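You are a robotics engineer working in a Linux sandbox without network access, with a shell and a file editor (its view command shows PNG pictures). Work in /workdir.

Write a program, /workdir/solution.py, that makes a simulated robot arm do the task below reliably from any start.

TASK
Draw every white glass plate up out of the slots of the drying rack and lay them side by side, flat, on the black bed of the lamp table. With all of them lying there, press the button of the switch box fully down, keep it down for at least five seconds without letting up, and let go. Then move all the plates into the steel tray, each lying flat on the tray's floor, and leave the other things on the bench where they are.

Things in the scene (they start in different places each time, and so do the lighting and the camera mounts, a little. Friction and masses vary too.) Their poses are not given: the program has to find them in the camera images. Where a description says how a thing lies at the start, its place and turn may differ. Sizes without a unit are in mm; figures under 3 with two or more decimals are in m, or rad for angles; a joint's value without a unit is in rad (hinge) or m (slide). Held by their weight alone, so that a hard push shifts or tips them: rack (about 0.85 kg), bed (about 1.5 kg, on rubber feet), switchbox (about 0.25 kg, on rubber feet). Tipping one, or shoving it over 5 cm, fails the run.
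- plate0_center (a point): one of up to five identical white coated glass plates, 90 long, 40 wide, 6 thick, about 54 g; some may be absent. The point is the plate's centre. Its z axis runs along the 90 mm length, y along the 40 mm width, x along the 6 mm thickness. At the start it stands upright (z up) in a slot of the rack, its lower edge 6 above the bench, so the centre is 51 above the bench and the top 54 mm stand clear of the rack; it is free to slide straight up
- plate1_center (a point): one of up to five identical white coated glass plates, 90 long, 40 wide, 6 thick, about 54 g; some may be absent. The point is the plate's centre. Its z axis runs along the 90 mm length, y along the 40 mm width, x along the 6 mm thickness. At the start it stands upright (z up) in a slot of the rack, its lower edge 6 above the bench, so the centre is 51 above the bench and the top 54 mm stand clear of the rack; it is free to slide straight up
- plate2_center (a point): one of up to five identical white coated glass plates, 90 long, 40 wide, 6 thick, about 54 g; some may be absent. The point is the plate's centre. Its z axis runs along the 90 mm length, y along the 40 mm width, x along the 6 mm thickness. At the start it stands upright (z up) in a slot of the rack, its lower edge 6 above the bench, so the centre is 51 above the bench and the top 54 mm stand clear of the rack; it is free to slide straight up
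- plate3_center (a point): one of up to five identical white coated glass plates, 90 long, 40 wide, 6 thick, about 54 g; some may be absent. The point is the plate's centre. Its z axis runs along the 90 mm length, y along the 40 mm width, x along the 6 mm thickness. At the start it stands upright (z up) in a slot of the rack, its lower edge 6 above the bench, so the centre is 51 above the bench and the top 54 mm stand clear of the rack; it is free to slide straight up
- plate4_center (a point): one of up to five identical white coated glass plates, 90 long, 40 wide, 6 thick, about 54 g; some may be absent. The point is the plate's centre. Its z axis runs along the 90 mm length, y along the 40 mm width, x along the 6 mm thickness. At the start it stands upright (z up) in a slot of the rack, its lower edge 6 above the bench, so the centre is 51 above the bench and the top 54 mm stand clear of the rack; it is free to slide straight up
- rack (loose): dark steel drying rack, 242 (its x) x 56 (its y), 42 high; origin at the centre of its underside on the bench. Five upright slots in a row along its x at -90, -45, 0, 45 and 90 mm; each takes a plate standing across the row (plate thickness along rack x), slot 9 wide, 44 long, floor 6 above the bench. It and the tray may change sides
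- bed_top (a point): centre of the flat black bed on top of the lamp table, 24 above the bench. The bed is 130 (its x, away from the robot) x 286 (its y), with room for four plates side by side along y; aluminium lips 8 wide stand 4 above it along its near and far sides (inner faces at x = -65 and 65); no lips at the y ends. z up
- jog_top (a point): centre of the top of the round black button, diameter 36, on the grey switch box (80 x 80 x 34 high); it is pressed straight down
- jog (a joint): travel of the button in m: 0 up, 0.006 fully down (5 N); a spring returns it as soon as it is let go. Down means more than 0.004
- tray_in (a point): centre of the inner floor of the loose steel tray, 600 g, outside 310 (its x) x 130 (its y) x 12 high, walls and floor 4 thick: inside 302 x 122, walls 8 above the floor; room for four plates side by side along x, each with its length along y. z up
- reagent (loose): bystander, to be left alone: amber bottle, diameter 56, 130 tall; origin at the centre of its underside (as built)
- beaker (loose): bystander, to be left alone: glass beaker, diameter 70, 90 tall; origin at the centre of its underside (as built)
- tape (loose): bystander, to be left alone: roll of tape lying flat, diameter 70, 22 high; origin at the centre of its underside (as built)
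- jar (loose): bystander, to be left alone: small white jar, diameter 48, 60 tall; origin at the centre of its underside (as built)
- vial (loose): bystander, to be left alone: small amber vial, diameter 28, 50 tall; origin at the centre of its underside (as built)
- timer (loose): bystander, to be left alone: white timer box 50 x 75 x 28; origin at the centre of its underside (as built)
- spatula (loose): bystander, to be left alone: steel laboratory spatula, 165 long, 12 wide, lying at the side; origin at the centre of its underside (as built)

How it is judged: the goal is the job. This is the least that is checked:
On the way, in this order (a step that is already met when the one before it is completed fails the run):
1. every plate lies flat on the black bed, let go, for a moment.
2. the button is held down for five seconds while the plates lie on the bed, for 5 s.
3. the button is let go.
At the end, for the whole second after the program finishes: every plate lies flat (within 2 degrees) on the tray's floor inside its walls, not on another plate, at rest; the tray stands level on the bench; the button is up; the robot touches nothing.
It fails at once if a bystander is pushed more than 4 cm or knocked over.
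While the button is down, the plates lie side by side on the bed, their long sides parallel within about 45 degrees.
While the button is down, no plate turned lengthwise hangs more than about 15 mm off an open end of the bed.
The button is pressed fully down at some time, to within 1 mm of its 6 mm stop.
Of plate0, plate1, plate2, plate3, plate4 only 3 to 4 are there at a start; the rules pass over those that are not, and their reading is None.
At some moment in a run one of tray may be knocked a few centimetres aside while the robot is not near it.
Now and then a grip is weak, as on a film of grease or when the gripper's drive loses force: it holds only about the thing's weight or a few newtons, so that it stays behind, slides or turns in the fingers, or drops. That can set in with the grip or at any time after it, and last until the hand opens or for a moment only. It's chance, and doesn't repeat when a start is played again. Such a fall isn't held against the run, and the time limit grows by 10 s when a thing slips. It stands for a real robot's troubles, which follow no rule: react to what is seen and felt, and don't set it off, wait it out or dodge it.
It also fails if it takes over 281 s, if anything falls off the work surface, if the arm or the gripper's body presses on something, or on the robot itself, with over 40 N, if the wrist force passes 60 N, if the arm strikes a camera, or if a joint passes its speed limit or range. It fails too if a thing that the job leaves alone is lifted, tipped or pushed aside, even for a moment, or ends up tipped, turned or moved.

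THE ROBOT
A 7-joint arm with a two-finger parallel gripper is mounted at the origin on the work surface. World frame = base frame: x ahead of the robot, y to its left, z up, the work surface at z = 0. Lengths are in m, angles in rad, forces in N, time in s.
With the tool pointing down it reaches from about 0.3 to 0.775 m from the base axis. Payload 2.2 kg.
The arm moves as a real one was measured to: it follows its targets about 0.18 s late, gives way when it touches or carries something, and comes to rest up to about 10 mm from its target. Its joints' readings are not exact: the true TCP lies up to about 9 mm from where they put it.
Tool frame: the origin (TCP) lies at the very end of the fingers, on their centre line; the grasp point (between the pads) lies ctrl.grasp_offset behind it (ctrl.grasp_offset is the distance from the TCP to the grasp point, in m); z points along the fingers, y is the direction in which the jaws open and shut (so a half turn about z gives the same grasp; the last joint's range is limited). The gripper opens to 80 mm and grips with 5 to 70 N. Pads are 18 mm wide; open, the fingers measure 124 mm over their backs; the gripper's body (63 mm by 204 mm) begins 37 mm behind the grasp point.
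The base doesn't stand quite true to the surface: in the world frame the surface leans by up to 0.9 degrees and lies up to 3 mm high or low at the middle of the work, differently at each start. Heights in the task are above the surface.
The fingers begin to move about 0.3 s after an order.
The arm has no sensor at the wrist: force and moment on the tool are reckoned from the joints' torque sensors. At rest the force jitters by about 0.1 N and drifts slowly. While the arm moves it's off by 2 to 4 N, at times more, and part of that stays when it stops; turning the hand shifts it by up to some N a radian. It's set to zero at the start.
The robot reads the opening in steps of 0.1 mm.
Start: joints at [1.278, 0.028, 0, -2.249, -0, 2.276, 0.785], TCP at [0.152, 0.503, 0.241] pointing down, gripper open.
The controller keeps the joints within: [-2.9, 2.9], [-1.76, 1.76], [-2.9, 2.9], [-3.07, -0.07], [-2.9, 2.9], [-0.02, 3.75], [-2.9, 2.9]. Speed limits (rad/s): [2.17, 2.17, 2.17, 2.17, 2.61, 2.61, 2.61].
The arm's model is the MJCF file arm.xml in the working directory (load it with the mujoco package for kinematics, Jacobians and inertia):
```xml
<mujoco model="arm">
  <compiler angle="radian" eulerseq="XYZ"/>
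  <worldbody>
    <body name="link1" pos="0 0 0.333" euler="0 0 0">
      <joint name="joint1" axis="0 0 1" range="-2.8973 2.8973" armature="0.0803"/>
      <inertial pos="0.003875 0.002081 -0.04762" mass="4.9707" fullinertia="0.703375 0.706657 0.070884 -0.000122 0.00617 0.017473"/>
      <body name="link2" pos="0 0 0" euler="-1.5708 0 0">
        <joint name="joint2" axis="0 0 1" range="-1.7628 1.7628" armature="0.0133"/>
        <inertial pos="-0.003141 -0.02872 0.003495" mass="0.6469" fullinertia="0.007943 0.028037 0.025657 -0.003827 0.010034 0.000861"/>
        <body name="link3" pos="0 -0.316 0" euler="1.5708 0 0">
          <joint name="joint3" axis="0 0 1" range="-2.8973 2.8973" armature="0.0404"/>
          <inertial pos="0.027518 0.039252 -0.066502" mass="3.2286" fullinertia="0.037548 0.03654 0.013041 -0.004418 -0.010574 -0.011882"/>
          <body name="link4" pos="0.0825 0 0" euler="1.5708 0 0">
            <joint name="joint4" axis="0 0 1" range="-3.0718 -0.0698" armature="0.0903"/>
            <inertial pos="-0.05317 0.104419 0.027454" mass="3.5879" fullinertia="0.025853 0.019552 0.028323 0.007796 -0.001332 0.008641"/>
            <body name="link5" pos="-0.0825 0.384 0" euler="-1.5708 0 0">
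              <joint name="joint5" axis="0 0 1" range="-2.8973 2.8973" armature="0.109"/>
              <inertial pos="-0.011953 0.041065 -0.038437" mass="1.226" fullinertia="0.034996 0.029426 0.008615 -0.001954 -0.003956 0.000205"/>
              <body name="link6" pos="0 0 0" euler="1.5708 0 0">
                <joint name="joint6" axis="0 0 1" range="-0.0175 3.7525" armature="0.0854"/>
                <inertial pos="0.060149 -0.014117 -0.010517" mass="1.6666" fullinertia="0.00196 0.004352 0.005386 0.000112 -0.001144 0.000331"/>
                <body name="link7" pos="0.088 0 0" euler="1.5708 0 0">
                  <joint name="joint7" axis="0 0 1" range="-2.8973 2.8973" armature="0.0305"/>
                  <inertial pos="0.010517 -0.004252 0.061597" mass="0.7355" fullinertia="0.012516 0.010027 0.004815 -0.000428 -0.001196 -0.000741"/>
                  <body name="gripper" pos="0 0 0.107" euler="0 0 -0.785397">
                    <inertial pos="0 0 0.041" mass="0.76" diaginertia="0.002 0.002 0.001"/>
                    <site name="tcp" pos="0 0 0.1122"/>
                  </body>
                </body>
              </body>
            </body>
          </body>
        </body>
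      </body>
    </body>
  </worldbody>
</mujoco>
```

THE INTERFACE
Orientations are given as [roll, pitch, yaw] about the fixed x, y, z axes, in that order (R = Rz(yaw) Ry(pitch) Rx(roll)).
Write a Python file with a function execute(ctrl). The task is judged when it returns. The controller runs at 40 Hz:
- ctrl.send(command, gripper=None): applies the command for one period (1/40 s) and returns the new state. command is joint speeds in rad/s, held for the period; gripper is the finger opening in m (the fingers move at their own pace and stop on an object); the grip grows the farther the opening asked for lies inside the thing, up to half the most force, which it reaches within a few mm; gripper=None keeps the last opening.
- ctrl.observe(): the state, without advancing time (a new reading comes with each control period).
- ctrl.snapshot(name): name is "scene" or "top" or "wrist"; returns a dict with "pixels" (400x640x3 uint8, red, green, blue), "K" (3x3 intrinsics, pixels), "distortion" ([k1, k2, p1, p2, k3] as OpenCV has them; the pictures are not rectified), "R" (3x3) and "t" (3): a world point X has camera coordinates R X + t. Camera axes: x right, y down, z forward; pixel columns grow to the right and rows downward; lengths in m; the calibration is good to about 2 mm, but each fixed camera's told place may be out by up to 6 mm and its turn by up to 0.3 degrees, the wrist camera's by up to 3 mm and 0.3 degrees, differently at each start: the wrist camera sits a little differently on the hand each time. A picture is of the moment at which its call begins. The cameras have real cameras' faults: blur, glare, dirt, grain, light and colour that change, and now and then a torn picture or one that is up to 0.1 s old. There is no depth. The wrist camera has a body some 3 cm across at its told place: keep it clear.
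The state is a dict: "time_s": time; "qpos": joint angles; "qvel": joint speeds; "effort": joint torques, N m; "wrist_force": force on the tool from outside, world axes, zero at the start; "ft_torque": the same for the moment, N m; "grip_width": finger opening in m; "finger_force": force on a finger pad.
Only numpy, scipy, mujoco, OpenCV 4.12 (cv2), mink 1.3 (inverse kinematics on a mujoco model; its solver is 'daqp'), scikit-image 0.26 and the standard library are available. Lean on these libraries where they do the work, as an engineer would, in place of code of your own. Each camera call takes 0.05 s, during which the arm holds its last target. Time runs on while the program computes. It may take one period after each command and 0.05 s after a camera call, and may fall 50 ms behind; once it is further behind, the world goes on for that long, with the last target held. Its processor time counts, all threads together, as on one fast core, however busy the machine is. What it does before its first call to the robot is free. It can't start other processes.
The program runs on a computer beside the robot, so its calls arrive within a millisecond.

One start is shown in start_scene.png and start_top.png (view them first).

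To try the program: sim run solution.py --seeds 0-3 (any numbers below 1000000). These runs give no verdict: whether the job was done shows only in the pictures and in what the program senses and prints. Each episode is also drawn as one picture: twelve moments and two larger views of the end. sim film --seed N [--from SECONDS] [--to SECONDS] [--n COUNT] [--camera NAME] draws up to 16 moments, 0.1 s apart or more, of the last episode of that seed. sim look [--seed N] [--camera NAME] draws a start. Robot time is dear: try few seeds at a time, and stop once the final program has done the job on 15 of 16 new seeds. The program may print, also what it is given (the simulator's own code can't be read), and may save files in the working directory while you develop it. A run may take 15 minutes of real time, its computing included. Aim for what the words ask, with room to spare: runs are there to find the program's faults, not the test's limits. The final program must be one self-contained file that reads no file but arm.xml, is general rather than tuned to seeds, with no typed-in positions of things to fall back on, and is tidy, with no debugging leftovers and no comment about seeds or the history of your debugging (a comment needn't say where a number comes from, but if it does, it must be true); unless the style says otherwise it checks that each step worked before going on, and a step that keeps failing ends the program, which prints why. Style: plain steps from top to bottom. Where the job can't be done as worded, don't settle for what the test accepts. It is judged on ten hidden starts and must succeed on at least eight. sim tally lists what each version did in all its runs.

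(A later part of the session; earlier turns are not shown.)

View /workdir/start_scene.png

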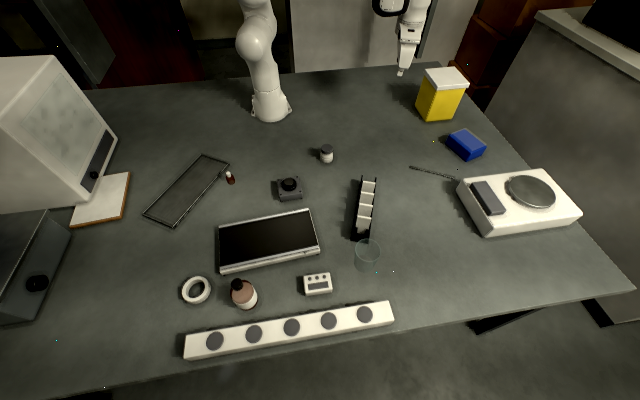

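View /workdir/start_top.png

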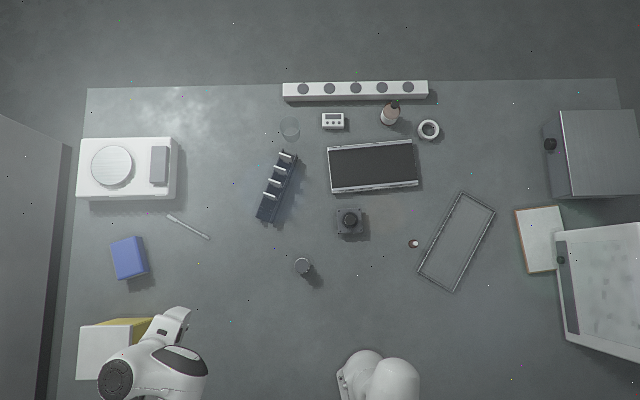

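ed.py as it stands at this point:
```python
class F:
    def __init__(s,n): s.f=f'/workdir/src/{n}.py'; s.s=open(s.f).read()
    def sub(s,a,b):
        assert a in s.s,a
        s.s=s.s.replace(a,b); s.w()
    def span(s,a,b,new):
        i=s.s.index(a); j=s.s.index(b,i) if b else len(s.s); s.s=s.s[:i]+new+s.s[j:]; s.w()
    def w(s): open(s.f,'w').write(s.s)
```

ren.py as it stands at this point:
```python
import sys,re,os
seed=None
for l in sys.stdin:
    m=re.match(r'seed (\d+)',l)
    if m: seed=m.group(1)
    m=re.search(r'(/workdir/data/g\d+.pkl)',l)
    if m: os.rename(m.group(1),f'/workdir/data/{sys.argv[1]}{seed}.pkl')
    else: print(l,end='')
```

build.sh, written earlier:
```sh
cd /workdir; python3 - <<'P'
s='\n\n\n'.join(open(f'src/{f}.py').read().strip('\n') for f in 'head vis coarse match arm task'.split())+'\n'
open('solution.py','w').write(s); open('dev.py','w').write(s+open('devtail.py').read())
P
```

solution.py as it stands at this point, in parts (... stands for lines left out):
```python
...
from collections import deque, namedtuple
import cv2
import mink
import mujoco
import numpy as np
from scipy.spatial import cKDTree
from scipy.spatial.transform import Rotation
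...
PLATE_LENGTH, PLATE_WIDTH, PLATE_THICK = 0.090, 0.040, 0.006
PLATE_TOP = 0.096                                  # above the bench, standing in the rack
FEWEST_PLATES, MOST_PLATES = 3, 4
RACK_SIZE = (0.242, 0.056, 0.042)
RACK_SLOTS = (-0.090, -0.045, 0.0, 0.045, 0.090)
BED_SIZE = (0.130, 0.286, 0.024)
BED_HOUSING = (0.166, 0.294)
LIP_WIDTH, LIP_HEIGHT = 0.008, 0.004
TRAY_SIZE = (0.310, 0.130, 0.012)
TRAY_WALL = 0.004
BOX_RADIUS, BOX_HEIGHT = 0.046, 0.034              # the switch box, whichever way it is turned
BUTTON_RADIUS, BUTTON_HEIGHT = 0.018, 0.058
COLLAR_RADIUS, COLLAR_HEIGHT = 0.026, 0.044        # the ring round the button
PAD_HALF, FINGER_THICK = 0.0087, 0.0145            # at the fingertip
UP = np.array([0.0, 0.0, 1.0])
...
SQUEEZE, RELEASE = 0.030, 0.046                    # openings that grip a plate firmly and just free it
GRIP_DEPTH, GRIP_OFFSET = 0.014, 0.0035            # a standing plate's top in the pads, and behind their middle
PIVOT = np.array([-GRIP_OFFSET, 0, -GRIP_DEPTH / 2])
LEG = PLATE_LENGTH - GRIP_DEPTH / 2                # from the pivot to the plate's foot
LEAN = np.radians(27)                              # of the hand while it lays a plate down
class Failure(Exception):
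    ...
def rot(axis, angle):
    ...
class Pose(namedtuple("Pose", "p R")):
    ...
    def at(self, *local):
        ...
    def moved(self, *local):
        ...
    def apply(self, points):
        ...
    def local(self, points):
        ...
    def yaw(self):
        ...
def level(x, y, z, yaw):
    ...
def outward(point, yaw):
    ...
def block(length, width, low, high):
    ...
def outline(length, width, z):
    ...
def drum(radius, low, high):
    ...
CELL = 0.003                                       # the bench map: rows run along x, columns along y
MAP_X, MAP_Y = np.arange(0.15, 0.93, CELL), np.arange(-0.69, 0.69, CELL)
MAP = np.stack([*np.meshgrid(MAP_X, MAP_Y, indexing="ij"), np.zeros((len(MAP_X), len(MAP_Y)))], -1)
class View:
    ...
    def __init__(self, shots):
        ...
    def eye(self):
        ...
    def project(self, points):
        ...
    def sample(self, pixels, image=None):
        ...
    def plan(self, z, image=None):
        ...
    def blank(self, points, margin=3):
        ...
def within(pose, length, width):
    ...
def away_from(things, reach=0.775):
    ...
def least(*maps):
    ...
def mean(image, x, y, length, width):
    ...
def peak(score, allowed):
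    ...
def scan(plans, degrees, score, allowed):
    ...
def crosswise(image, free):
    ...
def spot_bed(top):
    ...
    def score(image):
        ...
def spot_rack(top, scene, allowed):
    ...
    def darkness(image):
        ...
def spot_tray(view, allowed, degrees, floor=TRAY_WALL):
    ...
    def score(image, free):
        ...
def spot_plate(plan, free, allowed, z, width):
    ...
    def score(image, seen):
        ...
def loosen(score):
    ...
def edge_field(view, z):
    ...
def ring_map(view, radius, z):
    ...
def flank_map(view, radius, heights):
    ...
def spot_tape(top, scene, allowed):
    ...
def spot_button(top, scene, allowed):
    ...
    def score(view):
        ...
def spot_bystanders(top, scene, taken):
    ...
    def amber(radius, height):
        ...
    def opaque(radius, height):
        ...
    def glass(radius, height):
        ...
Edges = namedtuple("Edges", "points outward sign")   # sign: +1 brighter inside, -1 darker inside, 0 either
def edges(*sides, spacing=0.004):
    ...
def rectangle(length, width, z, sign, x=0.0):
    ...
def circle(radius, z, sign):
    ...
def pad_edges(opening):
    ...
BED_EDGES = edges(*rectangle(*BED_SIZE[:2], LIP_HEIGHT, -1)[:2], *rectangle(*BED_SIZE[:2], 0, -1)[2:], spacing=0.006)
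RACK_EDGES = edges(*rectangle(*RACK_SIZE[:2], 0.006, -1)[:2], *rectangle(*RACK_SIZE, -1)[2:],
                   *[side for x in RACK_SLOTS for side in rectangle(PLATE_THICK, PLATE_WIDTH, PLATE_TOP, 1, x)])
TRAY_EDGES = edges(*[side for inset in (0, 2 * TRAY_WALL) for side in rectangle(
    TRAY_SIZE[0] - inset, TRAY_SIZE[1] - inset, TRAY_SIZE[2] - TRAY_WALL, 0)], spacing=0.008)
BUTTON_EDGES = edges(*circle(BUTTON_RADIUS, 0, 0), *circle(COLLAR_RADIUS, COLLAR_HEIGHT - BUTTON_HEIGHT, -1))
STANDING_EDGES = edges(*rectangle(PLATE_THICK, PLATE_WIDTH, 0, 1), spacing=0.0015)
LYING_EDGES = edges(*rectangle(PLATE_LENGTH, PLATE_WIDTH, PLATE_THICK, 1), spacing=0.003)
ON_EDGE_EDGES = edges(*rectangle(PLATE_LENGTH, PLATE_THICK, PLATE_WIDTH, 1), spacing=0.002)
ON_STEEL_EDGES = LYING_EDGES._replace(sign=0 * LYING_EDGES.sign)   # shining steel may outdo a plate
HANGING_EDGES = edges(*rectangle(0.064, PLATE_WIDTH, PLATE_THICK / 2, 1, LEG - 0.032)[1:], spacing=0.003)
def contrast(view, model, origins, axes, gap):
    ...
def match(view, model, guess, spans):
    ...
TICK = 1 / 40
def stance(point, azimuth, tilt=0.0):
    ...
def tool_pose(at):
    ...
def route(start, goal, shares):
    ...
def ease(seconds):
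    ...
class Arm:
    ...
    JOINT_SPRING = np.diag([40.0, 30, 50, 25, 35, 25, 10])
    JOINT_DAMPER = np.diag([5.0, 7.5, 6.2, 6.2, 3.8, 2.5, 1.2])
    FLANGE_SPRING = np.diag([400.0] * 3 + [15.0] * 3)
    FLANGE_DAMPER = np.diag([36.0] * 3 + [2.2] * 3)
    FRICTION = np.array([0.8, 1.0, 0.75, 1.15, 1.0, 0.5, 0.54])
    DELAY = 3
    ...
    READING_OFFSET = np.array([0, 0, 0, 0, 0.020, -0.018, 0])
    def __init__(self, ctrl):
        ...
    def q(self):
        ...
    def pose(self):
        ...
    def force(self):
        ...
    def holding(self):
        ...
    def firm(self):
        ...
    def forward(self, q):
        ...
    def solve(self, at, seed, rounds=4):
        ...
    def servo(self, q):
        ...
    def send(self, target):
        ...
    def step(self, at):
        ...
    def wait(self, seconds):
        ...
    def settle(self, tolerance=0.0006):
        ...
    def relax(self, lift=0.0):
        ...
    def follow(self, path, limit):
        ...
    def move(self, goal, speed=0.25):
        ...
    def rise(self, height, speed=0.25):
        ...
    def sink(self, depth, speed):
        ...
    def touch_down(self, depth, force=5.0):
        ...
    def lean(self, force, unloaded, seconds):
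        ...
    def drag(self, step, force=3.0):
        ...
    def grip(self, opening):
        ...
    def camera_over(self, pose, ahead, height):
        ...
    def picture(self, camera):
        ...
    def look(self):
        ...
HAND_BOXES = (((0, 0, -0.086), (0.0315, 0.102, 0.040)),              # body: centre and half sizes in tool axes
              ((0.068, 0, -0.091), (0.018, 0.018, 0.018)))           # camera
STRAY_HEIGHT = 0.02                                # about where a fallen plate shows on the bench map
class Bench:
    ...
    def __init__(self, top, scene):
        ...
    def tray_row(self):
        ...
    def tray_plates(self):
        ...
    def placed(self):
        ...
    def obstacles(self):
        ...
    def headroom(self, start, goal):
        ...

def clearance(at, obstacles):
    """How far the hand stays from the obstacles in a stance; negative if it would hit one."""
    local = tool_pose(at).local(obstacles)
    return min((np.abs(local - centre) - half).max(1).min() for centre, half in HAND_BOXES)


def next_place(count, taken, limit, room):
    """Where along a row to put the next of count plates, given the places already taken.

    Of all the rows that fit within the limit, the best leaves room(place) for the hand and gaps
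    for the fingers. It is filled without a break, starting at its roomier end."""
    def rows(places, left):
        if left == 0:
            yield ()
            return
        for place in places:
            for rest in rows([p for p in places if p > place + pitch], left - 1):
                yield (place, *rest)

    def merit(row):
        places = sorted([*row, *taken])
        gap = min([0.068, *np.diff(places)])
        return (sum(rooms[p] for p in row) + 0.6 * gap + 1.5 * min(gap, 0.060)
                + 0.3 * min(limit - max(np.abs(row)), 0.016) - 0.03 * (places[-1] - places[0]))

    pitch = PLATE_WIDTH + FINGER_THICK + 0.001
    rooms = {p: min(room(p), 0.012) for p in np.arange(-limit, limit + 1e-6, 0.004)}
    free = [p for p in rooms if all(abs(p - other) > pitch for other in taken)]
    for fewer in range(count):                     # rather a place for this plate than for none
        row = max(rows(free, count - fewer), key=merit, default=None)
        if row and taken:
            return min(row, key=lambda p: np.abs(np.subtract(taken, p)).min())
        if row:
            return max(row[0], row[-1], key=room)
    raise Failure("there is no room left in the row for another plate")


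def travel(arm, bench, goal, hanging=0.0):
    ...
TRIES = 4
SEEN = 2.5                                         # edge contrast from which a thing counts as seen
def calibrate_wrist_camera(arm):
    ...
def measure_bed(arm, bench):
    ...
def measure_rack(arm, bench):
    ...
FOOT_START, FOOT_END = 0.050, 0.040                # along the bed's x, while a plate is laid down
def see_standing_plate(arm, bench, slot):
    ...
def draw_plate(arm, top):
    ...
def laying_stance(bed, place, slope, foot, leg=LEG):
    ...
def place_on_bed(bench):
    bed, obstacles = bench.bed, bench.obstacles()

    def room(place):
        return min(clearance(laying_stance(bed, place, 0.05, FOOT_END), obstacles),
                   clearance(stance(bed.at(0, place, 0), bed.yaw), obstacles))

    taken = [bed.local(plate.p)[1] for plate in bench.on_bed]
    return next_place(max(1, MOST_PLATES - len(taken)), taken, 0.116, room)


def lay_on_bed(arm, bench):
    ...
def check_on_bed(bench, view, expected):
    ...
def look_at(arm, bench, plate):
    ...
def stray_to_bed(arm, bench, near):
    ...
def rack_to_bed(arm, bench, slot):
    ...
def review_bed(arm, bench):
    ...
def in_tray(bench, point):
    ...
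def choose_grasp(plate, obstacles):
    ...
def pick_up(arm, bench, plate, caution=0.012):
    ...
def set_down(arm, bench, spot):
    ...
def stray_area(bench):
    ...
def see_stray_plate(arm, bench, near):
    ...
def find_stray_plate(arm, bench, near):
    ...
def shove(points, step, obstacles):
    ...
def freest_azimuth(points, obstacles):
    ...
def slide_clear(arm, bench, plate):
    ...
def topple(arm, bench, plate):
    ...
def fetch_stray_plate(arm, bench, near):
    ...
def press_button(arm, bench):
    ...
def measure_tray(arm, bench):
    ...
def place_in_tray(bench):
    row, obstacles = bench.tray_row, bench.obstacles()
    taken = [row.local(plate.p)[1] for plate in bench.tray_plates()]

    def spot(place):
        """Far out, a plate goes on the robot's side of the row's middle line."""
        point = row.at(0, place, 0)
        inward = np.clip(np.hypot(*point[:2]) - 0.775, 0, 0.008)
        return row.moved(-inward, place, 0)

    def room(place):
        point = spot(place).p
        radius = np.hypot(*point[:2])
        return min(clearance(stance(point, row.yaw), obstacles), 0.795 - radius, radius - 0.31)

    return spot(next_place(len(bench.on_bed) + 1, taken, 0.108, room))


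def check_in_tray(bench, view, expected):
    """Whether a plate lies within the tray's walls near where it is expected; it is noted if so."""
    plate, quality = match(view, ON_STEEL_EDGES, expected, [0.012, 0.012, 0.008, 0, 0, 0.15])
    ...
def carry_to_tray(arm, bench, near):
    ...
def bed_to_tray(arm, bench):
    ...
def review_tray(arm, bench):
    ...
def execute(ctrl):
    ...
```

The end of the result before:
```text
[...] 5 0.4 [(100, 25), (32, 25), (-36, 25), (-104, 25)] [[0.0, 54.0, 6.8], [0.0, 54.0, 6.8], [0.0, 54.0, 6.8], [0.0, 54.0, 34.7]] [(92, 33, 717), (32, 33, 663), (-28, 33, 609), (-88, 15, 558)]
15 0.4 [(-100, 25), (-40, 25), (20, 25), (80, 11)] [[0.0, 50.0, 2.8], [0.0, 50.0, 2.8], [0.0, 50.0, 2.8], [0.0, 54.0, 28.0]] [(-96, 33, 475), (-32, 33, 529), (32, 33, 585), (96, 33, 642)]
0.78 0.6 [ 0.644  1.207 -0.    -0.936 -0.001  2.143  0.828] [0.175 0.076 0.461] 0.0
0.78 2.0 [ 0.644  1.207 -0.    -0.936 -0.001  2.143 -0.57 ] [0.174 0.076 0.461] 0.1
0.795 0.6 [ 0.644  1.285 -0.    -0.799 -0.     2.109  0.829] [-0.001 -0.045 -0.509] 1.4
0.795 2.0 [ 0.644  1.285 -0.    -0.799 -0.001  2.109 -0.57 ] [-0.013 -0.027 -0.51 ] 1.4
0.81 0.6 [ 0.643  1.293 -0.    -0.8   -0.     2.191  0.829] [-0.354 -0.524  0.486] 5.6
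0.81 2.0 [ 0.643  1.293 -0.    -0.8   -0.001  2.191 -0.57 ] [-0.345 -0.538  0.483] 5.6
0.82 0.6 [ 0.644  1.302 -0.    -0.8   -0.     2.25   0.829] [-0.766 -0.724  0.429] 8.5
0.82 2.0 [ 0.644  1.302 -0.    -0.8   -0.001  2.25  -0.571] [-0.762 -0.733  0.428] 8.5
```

```bash
cd /workdir; python3 - <<'E'
from ed import F
t=F('task')
t.sub("def next_place(count, taken, limit, room):","def next_place(count, taken, limit, pitch, room):")
t.sub("    pitch = PLATE_WIDTH + FINGER_THICK + 0.001\n","")
t.sub("Of all the rows that fit within the limit, the best leaves room(place) for the hand and gaps\n    for the fingers. It is filled","Of all the rows within the limit and wider than the pitch, the best leaves room(place) for the\n    hand and gaps for the fingers. It is filled")
t.sub("taken, 0.116, room)","taken, 0.116, 0.0585, room)"); t.sub("taken, 0.108, room)","taken, 0.108, 0.0555, room)")
E
sh build.sh; cat > drooptail.py <<'E'

_K=[0]
def draw_plate(arm, top):
    tilt,depth=[(-.47,.014),(-.25,.014),(0,.006),(-.47,.008)][_K[0]%4]; _K[0]+=1; print('tilt',tilt,'depth',depth)
    g=stance(top.p,top.yaw,tilt); g[:3]=top.at(0,0,-depth/2)-tool_pose(g).R@np.array([-GRIP_OFFSET,0,-depth/2])
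    arm.move(g+[0,0,.03,0,0]); arm.move(g,.05); arm.settle(); arm.last_held=top.p; arm.grip(SQUEEZE); arm.rise(g[2]+.05,.04)
    return arm.holding
def press_button(arm,bench): raise Failure('end of rehearsal')
E
cat dev.py drooptail.py > droop.py; sim run dev.py --seeds 12,20 | python3 ren.py r; sim run droop.py --seeds 5 | python3 ren.py r; python3 show.py 5 | grep -v STANDING
```

View /workdir/m2.png

View /workdir/m.png

```text
seed 12: ran (178.47 s, 3.49 s of it while the program computed)
  peaks (forces smoothed over 0.04 s; joint_speed as a share of its limit): {'wrist_N': 13.25, 'joint_speed': 0.59}
  printed:
    [55.5] A plate slipped on its way to the bed.
    [176.6] Done: 4 plates exposed and laid in the tray.
seed 20: ran (144.86 s, 3.06 s of it while the program computed)
  peaks (forces smoothed over 0.04 s; joint_speed as a share of its limit): {'wrist_N': 13.23, 'joint_speed': 0.51}
  printed:
    [143.1] Done: 3 plates exposed and laid in the tray.
seed 12 drawn, picture: /workdir/pics/film_65_12.png
seed 20 drawn, picture: /workdir/pics/film_65_20.png
2 run
seed 5: ran (137.63 s, 3.16 s of it while the program computed)
  peaks (forces smoothed over 0.04 s; joint_speed as a share of its limit): {'wrist_N': 22.72, 'joint_speed': 0.83}
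  printed:
    [12.1] tilt -0.47 depth 0.014
    [29.3] A plate slipped on its way to the bed.
    [32.3]     see_stray_plate -> (array([0.659, 0.115, 0.029]), False)
    [35.0]     see_stray_plate -> (array([0.66 , 0.115, 0.029]), False)
    [46.2]     see_stray_plate -> (array([0.659, 0.115, 0.029]), False)
    [62.8] tilt -0.25 depth 0.014
    [83.5] tilt 0 depth 0.006
    [102.2] tilt -0.47 depth 0.008
    [116.1] A plate slipped on its way to the bed.
    [119.0]     see_stray_plate -> (array([ 0.65 , -0.089,  0.027]), False)
    [121.8]     see_stray_plate -> (array([ 0.65 , -0.088,  0.027]), False)
    [136.0] Stopped: end of rehearsal.
seed 5 drawn, picture: /workdir/pics/film_66_5.png
1 run
   2.5 PADS     calibrate_wrist_camera q= 4.0 p=[148.46 498.74 237.27] d=[-0.95  0.5   3.22] r=[0. 0. 0.]
   6.0 BED      measure_bed            q= 4.1 p=[689.41  11.52  27.6 ] d=[6.4  3.14 3.6 ] r=[0.   0.   0.33]
   7.3 BED      measure_bed            q= 4.9 p=[689.68  12.49  27.24] d=[ 0.24  0.98 -0.36] r=[ 0.    0.   -0.01]
   9.6 RACK     measure_rack           q= 0.6 p=[ 522.08 -352.25    3.24] d=[-0.07 -8.32  0.  ] r=[0.   0.   1.03]
   9.6 RACK     measure_rack           q= 1.1 p=[ 521.16 -351.64   -2.97] d=[-0.94  0.58 -6.21] r=[ 0.    0.   -0.18]
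  23.1 HANGING  lay_on_bed             q= 3.7 p=[692.36 111.95 127.03] d=[ 0.59 -0.27 -1.88] r=[ 0.   26.67  0.34]
  29.3 LYING    check_on_bed           q= 0.1 p=[669.33 114.54  28.67] d=[-18.33   1.41   1.43] r=[ 0.    0.   -0.04]
  30.7 LYING    see_stray_plate        q= 9.9 p=[659.79 114.06  31.95] d=[2.79 0.06 8.71] r=[ 0.    0.   -1.67]
  32.3 LYING    see_stray_plate        q= 9.6 p=[659.46 115.11  28.81] d=[-0.37  1.04 -3.15] r=[-0.    3.71 -0.09]
  32.3 LYING    see_stray_plate        q= 9.6 p=[659.4  115.13  28.79] d=[-0.06  0.01 -0.02] r=[ 0.2  -0.4   0.04]
  33.6 LYING    see_stray_plate        q= 8.3 p=[659.27 114.85  30.21] d=[2.27 0.85 6.97] r=[ 0.    0.   -1.61]
  35.0 LYING    see_stray_plate        q= 9.7 p=[659.51 115.13  28.91] d=[ 0.23  0.29 -1.3 ] r=[-0.    3.26 -0.14]
  35.0 LYING    see_stray_plate        q= 9.7 p=[659.53 115.15  28.89] d=[ 0.02  0.02 -0.02] r=[0.14 0.07 0.05]
  36.9 LYING    pick_up                q= 8.3 p=[659.49 114.89  29.19] d=[-0.05 -0.25  0.3 ] r=[ 0. -0.  0.]
  44.8 LYING    see_stray_plate        q= 8.3 p=[658.8  114.64  31.04] d=[1.8  0.64 7.79] r=[ 0.    0.   -1.61]
  46.2 LYING    see_stray_plate        q= 9.7 p=[658.78 114.89  29.12] d=[-0.03  0.24 -1.92] r=[0.   2.37 0.  ]
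  46.2 LYING    see_stray_plate        q= 9.7 p=[658.75 114.87  28.96] d=[-0.02 -0.01 -0.16] r=[-0.16  0.24 -0.09]
  48.0 LYING    pick_up                q= 8.2 p=[658.84 114.67  29.36] d=[ 0.07 -0.21  0.4 ] r=[ 0.   -0.   -0.01]
  59.4 LYING    check_on_bed           q=11.2 p=[692.94 112.7   26.57] d=[ 0.33  0.26 -1.02] r=[0.   0.   0.01]
  71.1 HANGING  lay_on_bed             q= 5.9 p=[691.7   44.74 126.68] d=[ 1.45  0.32 -0.41] r=[-0.   14.62 -0.32]
  79.6 LYING    check_on_bed           q=11.3 p=[686.18  43.91  26.82] d=[ 0.58 -0.69 -0.43] r=[0.   0.   0.08]
  91.2 HANGING  lay_on_bed             q= 7.7 p=[694.19 -23.25 119.25] d=[10.26  0.27  1.07] r=[-0.    2.11 -0.15]
  99.5 LYING    check_on_bed           q=11.3 p=[680.66 -23.46  25.56] d=[-2.97 -0.2  -1.69] r=[0.   0.   0.11]
 109.9 HANGING  lay_on_bed             q= 3.8 p=[687.64 -91.36 119.96] d=[ 7.44  0.01 -2.71] r=[-0.   27.29  0.06]
 116.1 LYING    check_on_bed           q=-0.0 p=[662.96 -89.24  25.89] d=[-18.74   1.53  -1.36] r=[ 0.    0.   -0.41]
 117.6 LYING    see_stray_plate        q= 8.8 p=[650.28 -89.74  29.77] d=[2.28 0.26 6.53] r=[ 0.    0.   -2.17]
 119.0 LYING    see_stray_plate        q= 8.7 p=[650.03 -88.75  26.62] d=[-0.28  0.98 -3.15] r=[0.   4.42 0.03]
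 119.0 LYING    see_stray_plate        q= 8.7 p=[650.06 -88.64  26.71] d=[0.01 0.11 0.09] r=[ 1.56 -0.92 -0.  ]
 120.4 LYING    see_stray_plate        q= 8.8 p=[649.87 -89.26  28.78] d=[1.87 0.74 5.54] r=[ 0.    0.   -2.19]
 121.8 LYING    see_stray_plate        q= 9.1 p=[649.91 -88.54  26.76] d=[ 0.01  0.72 -2.03] r=[0.   3.   0.05]
 121.8 LYING    see_stray_plate        q= 9.0 p=[649.92 -88.46  26.61] d=[ 0.01  0.09 -0.15] r=[ 1.12 -0.51  0.05]
 123.6 LYING    pick_up                q= 8.2 p=[650.04 -88.67  27.01] d=[ 0.11 -0.2   0.41] r=[ 0. -0. -0.]
 134.8 LYING    check_on_bed           q=10.6 p=[687.44 -91.25  24.12] d=[ 0.79  0.24 -0.8 ] r=[ 0.    0.   -0.09]
 136.0 LYING    check_on_bed           q= 9.9 p=[691.77 112.65  26.42] d=[-1.17 -0.09 -0.14] r=[ 0.    0.   -0.02]
 136.0 LYING    check_on_bed           q=10.5 p=[685.76  43.52  26.89] d=[-0.42 -0.4   0.07] r=[ 0.    0.   -0.07]
 136.0 LYING    check_on_bed           q=10.7 p=[680.96 -23.45  25.97] d=[0.3  0.02 0.41] r=[0.   0.   0.02]
 136.0 LYING    check_on_bed           q= 8.2 p=[688.22 -91.18  24.53] d=[0.78 0.09 0.41] r=[ 0.    0.   -0.03]
```

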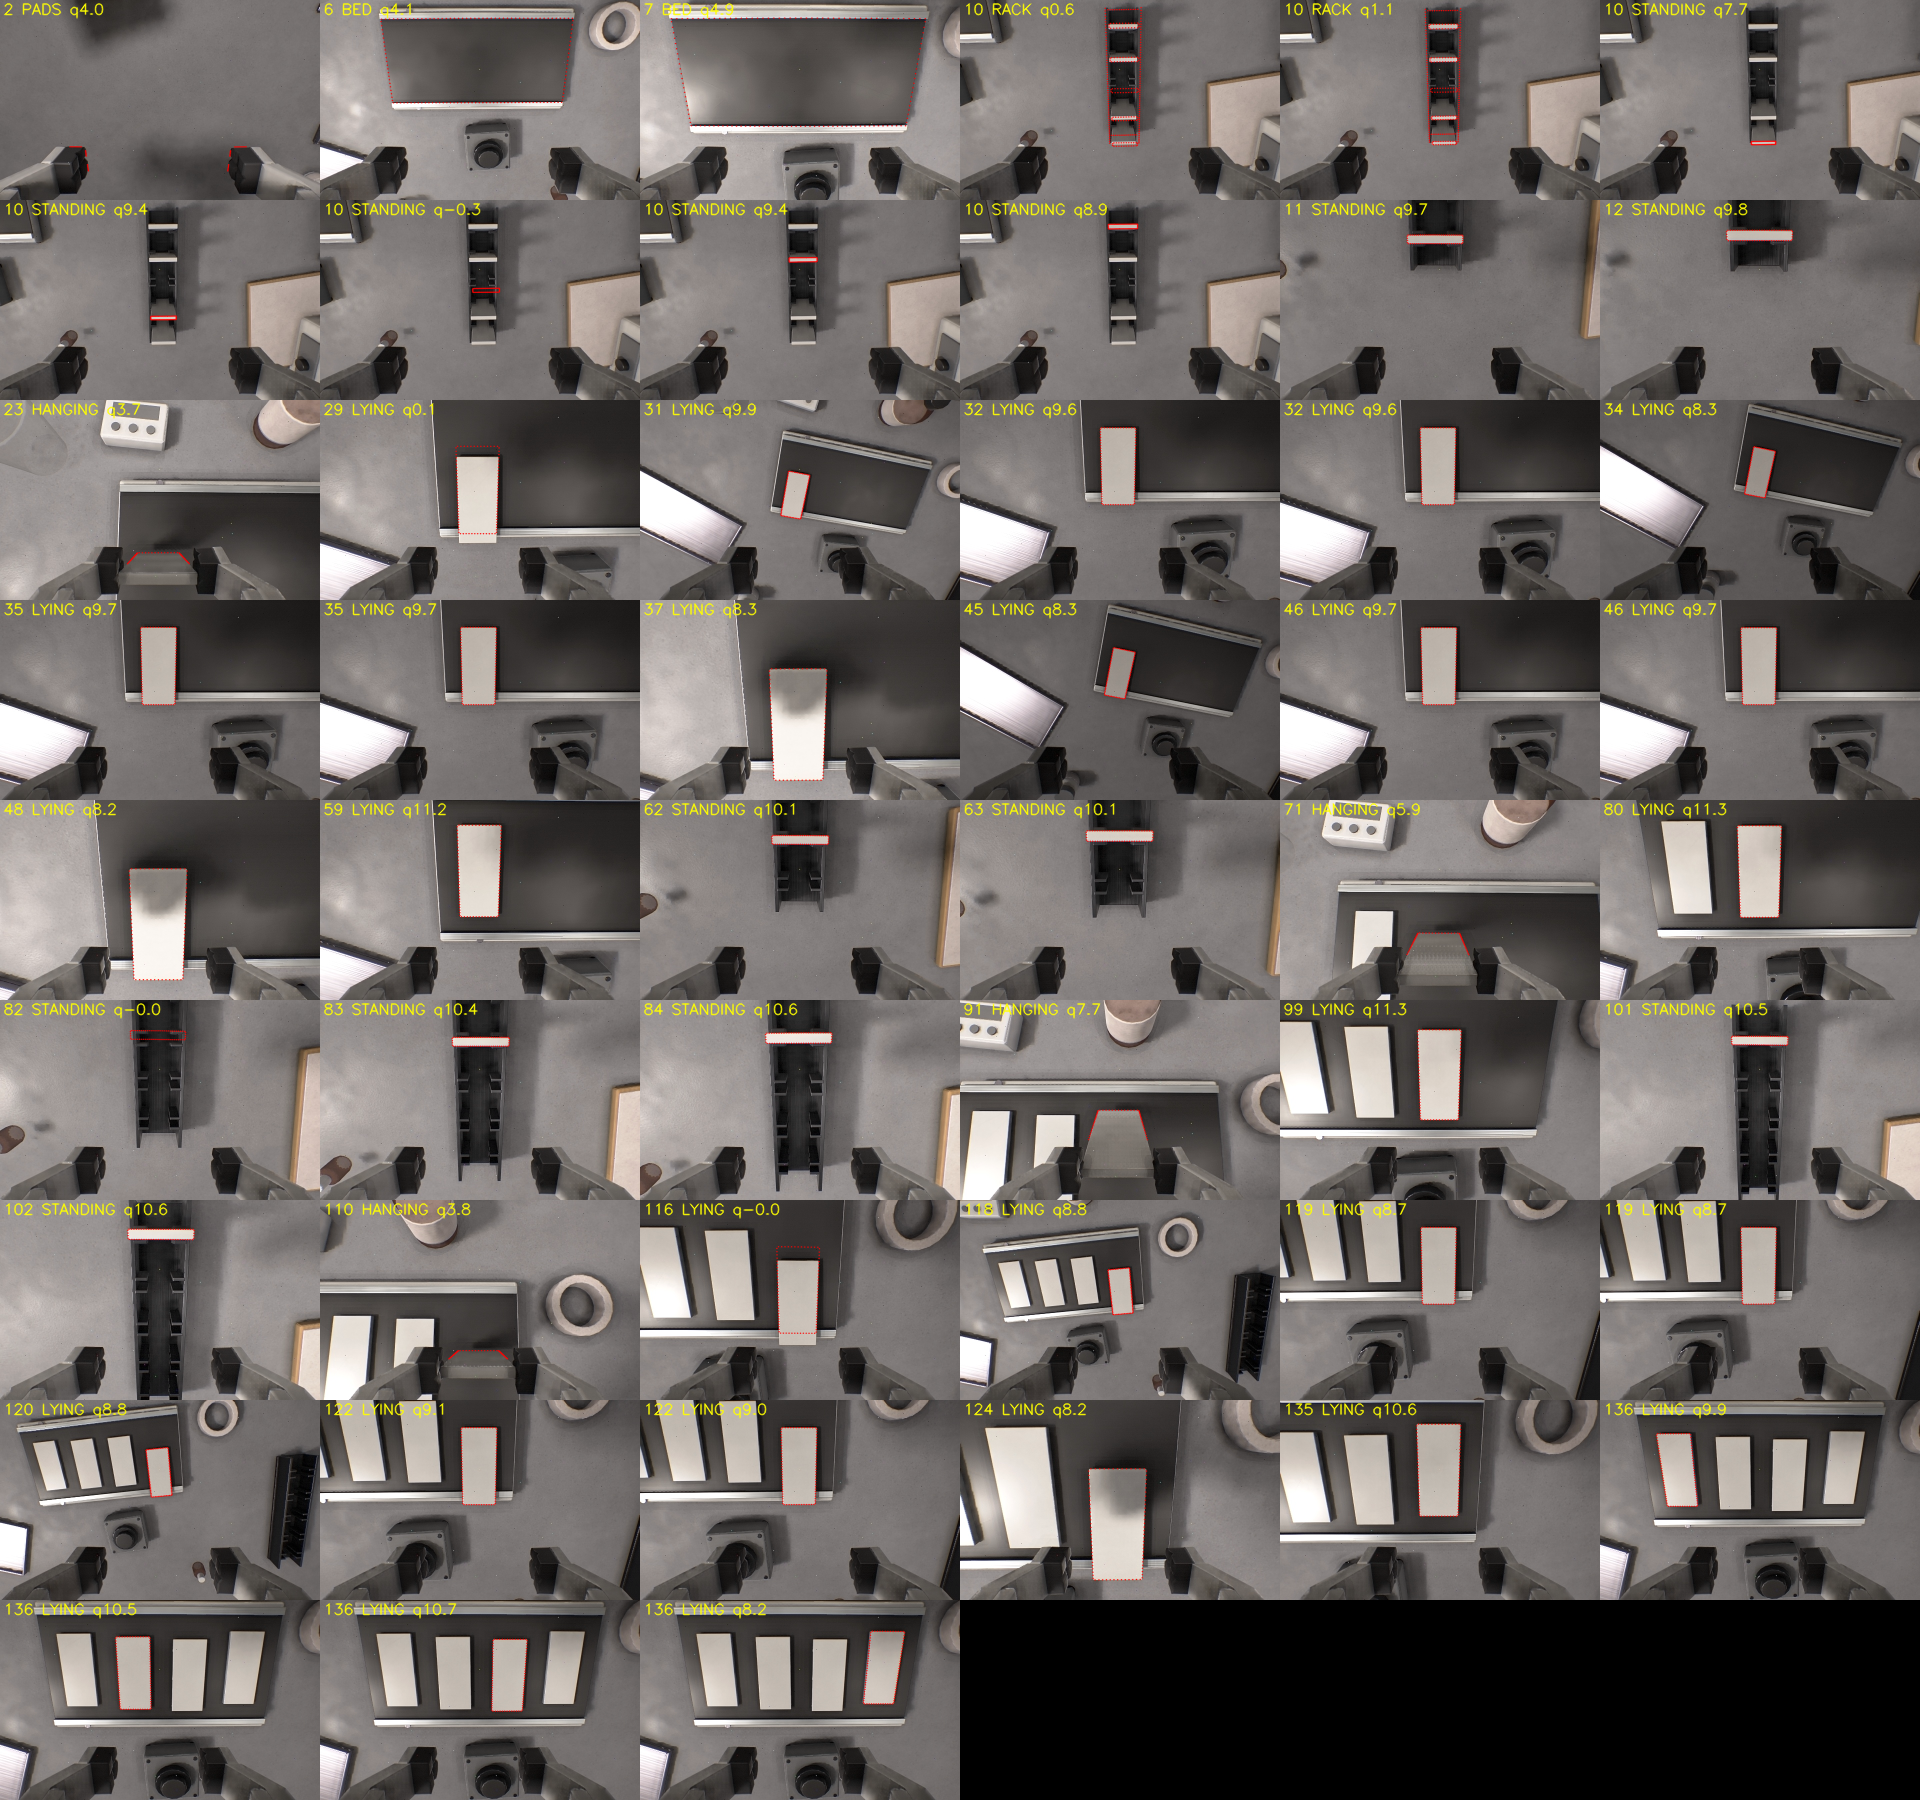

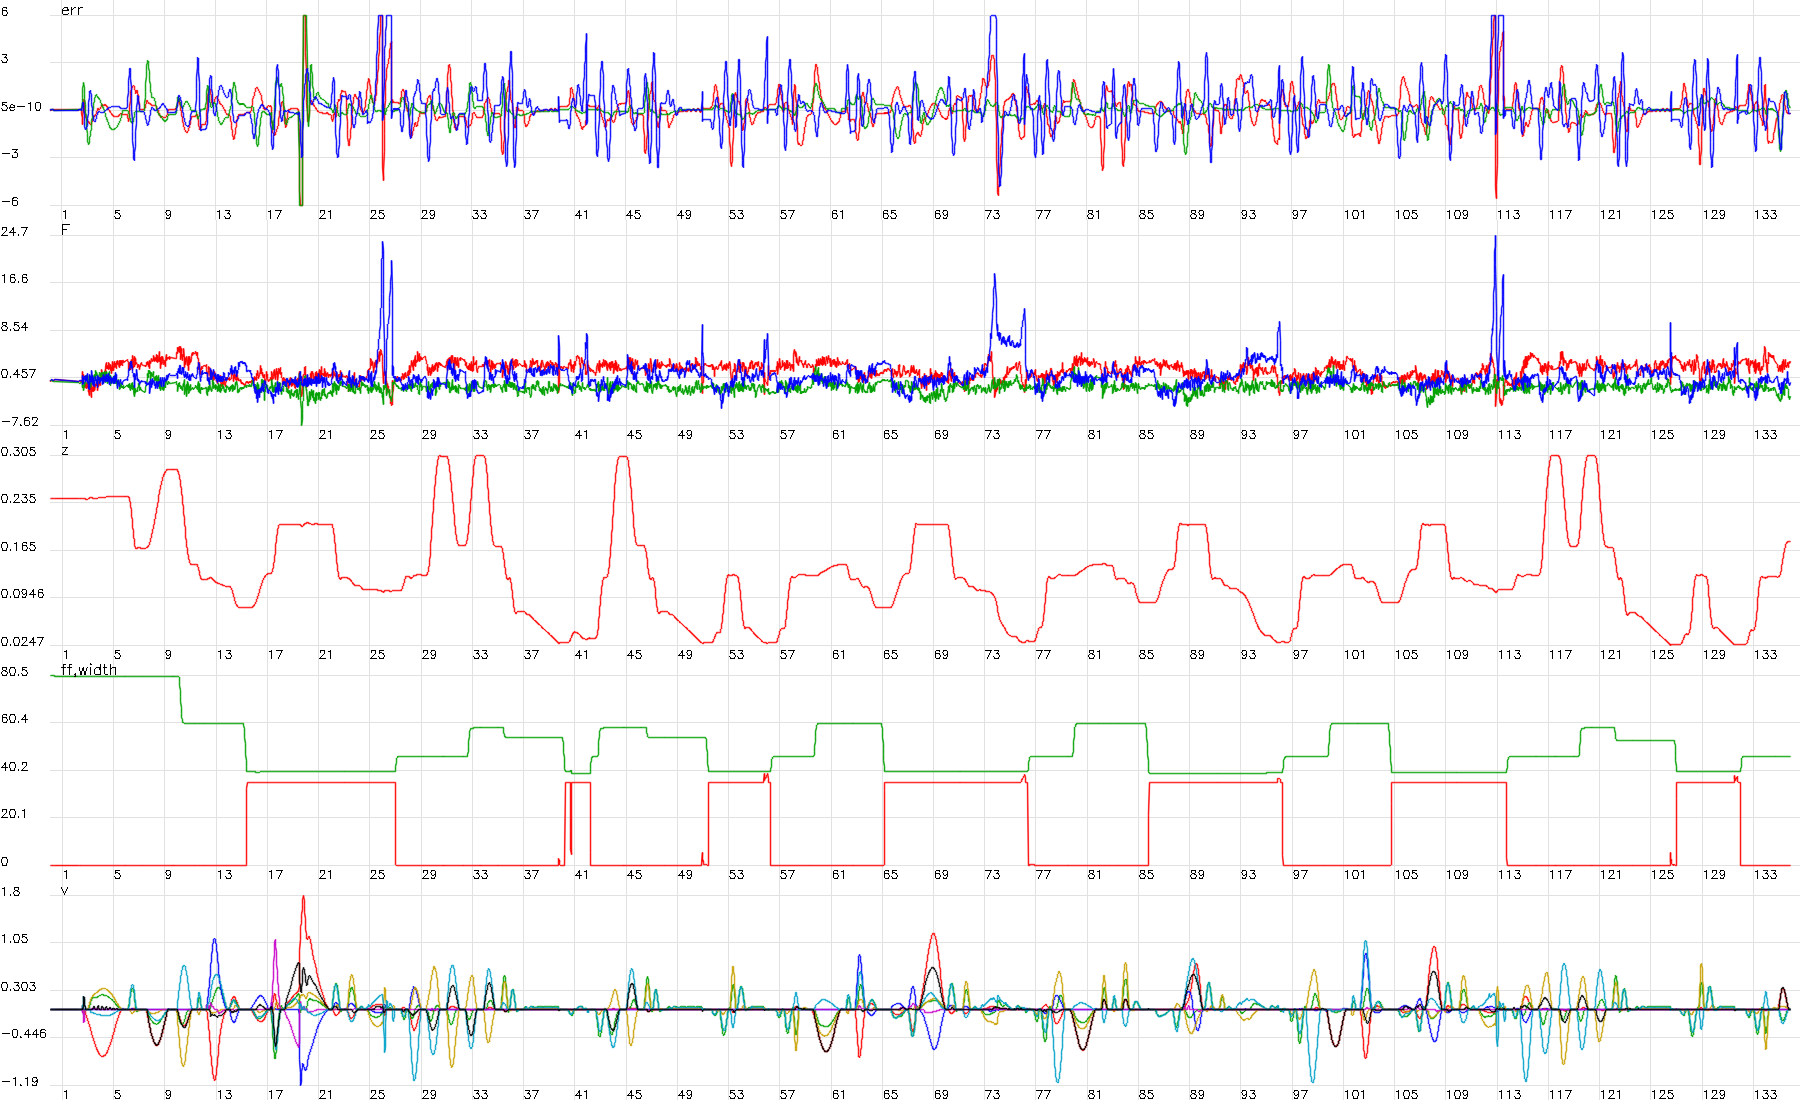

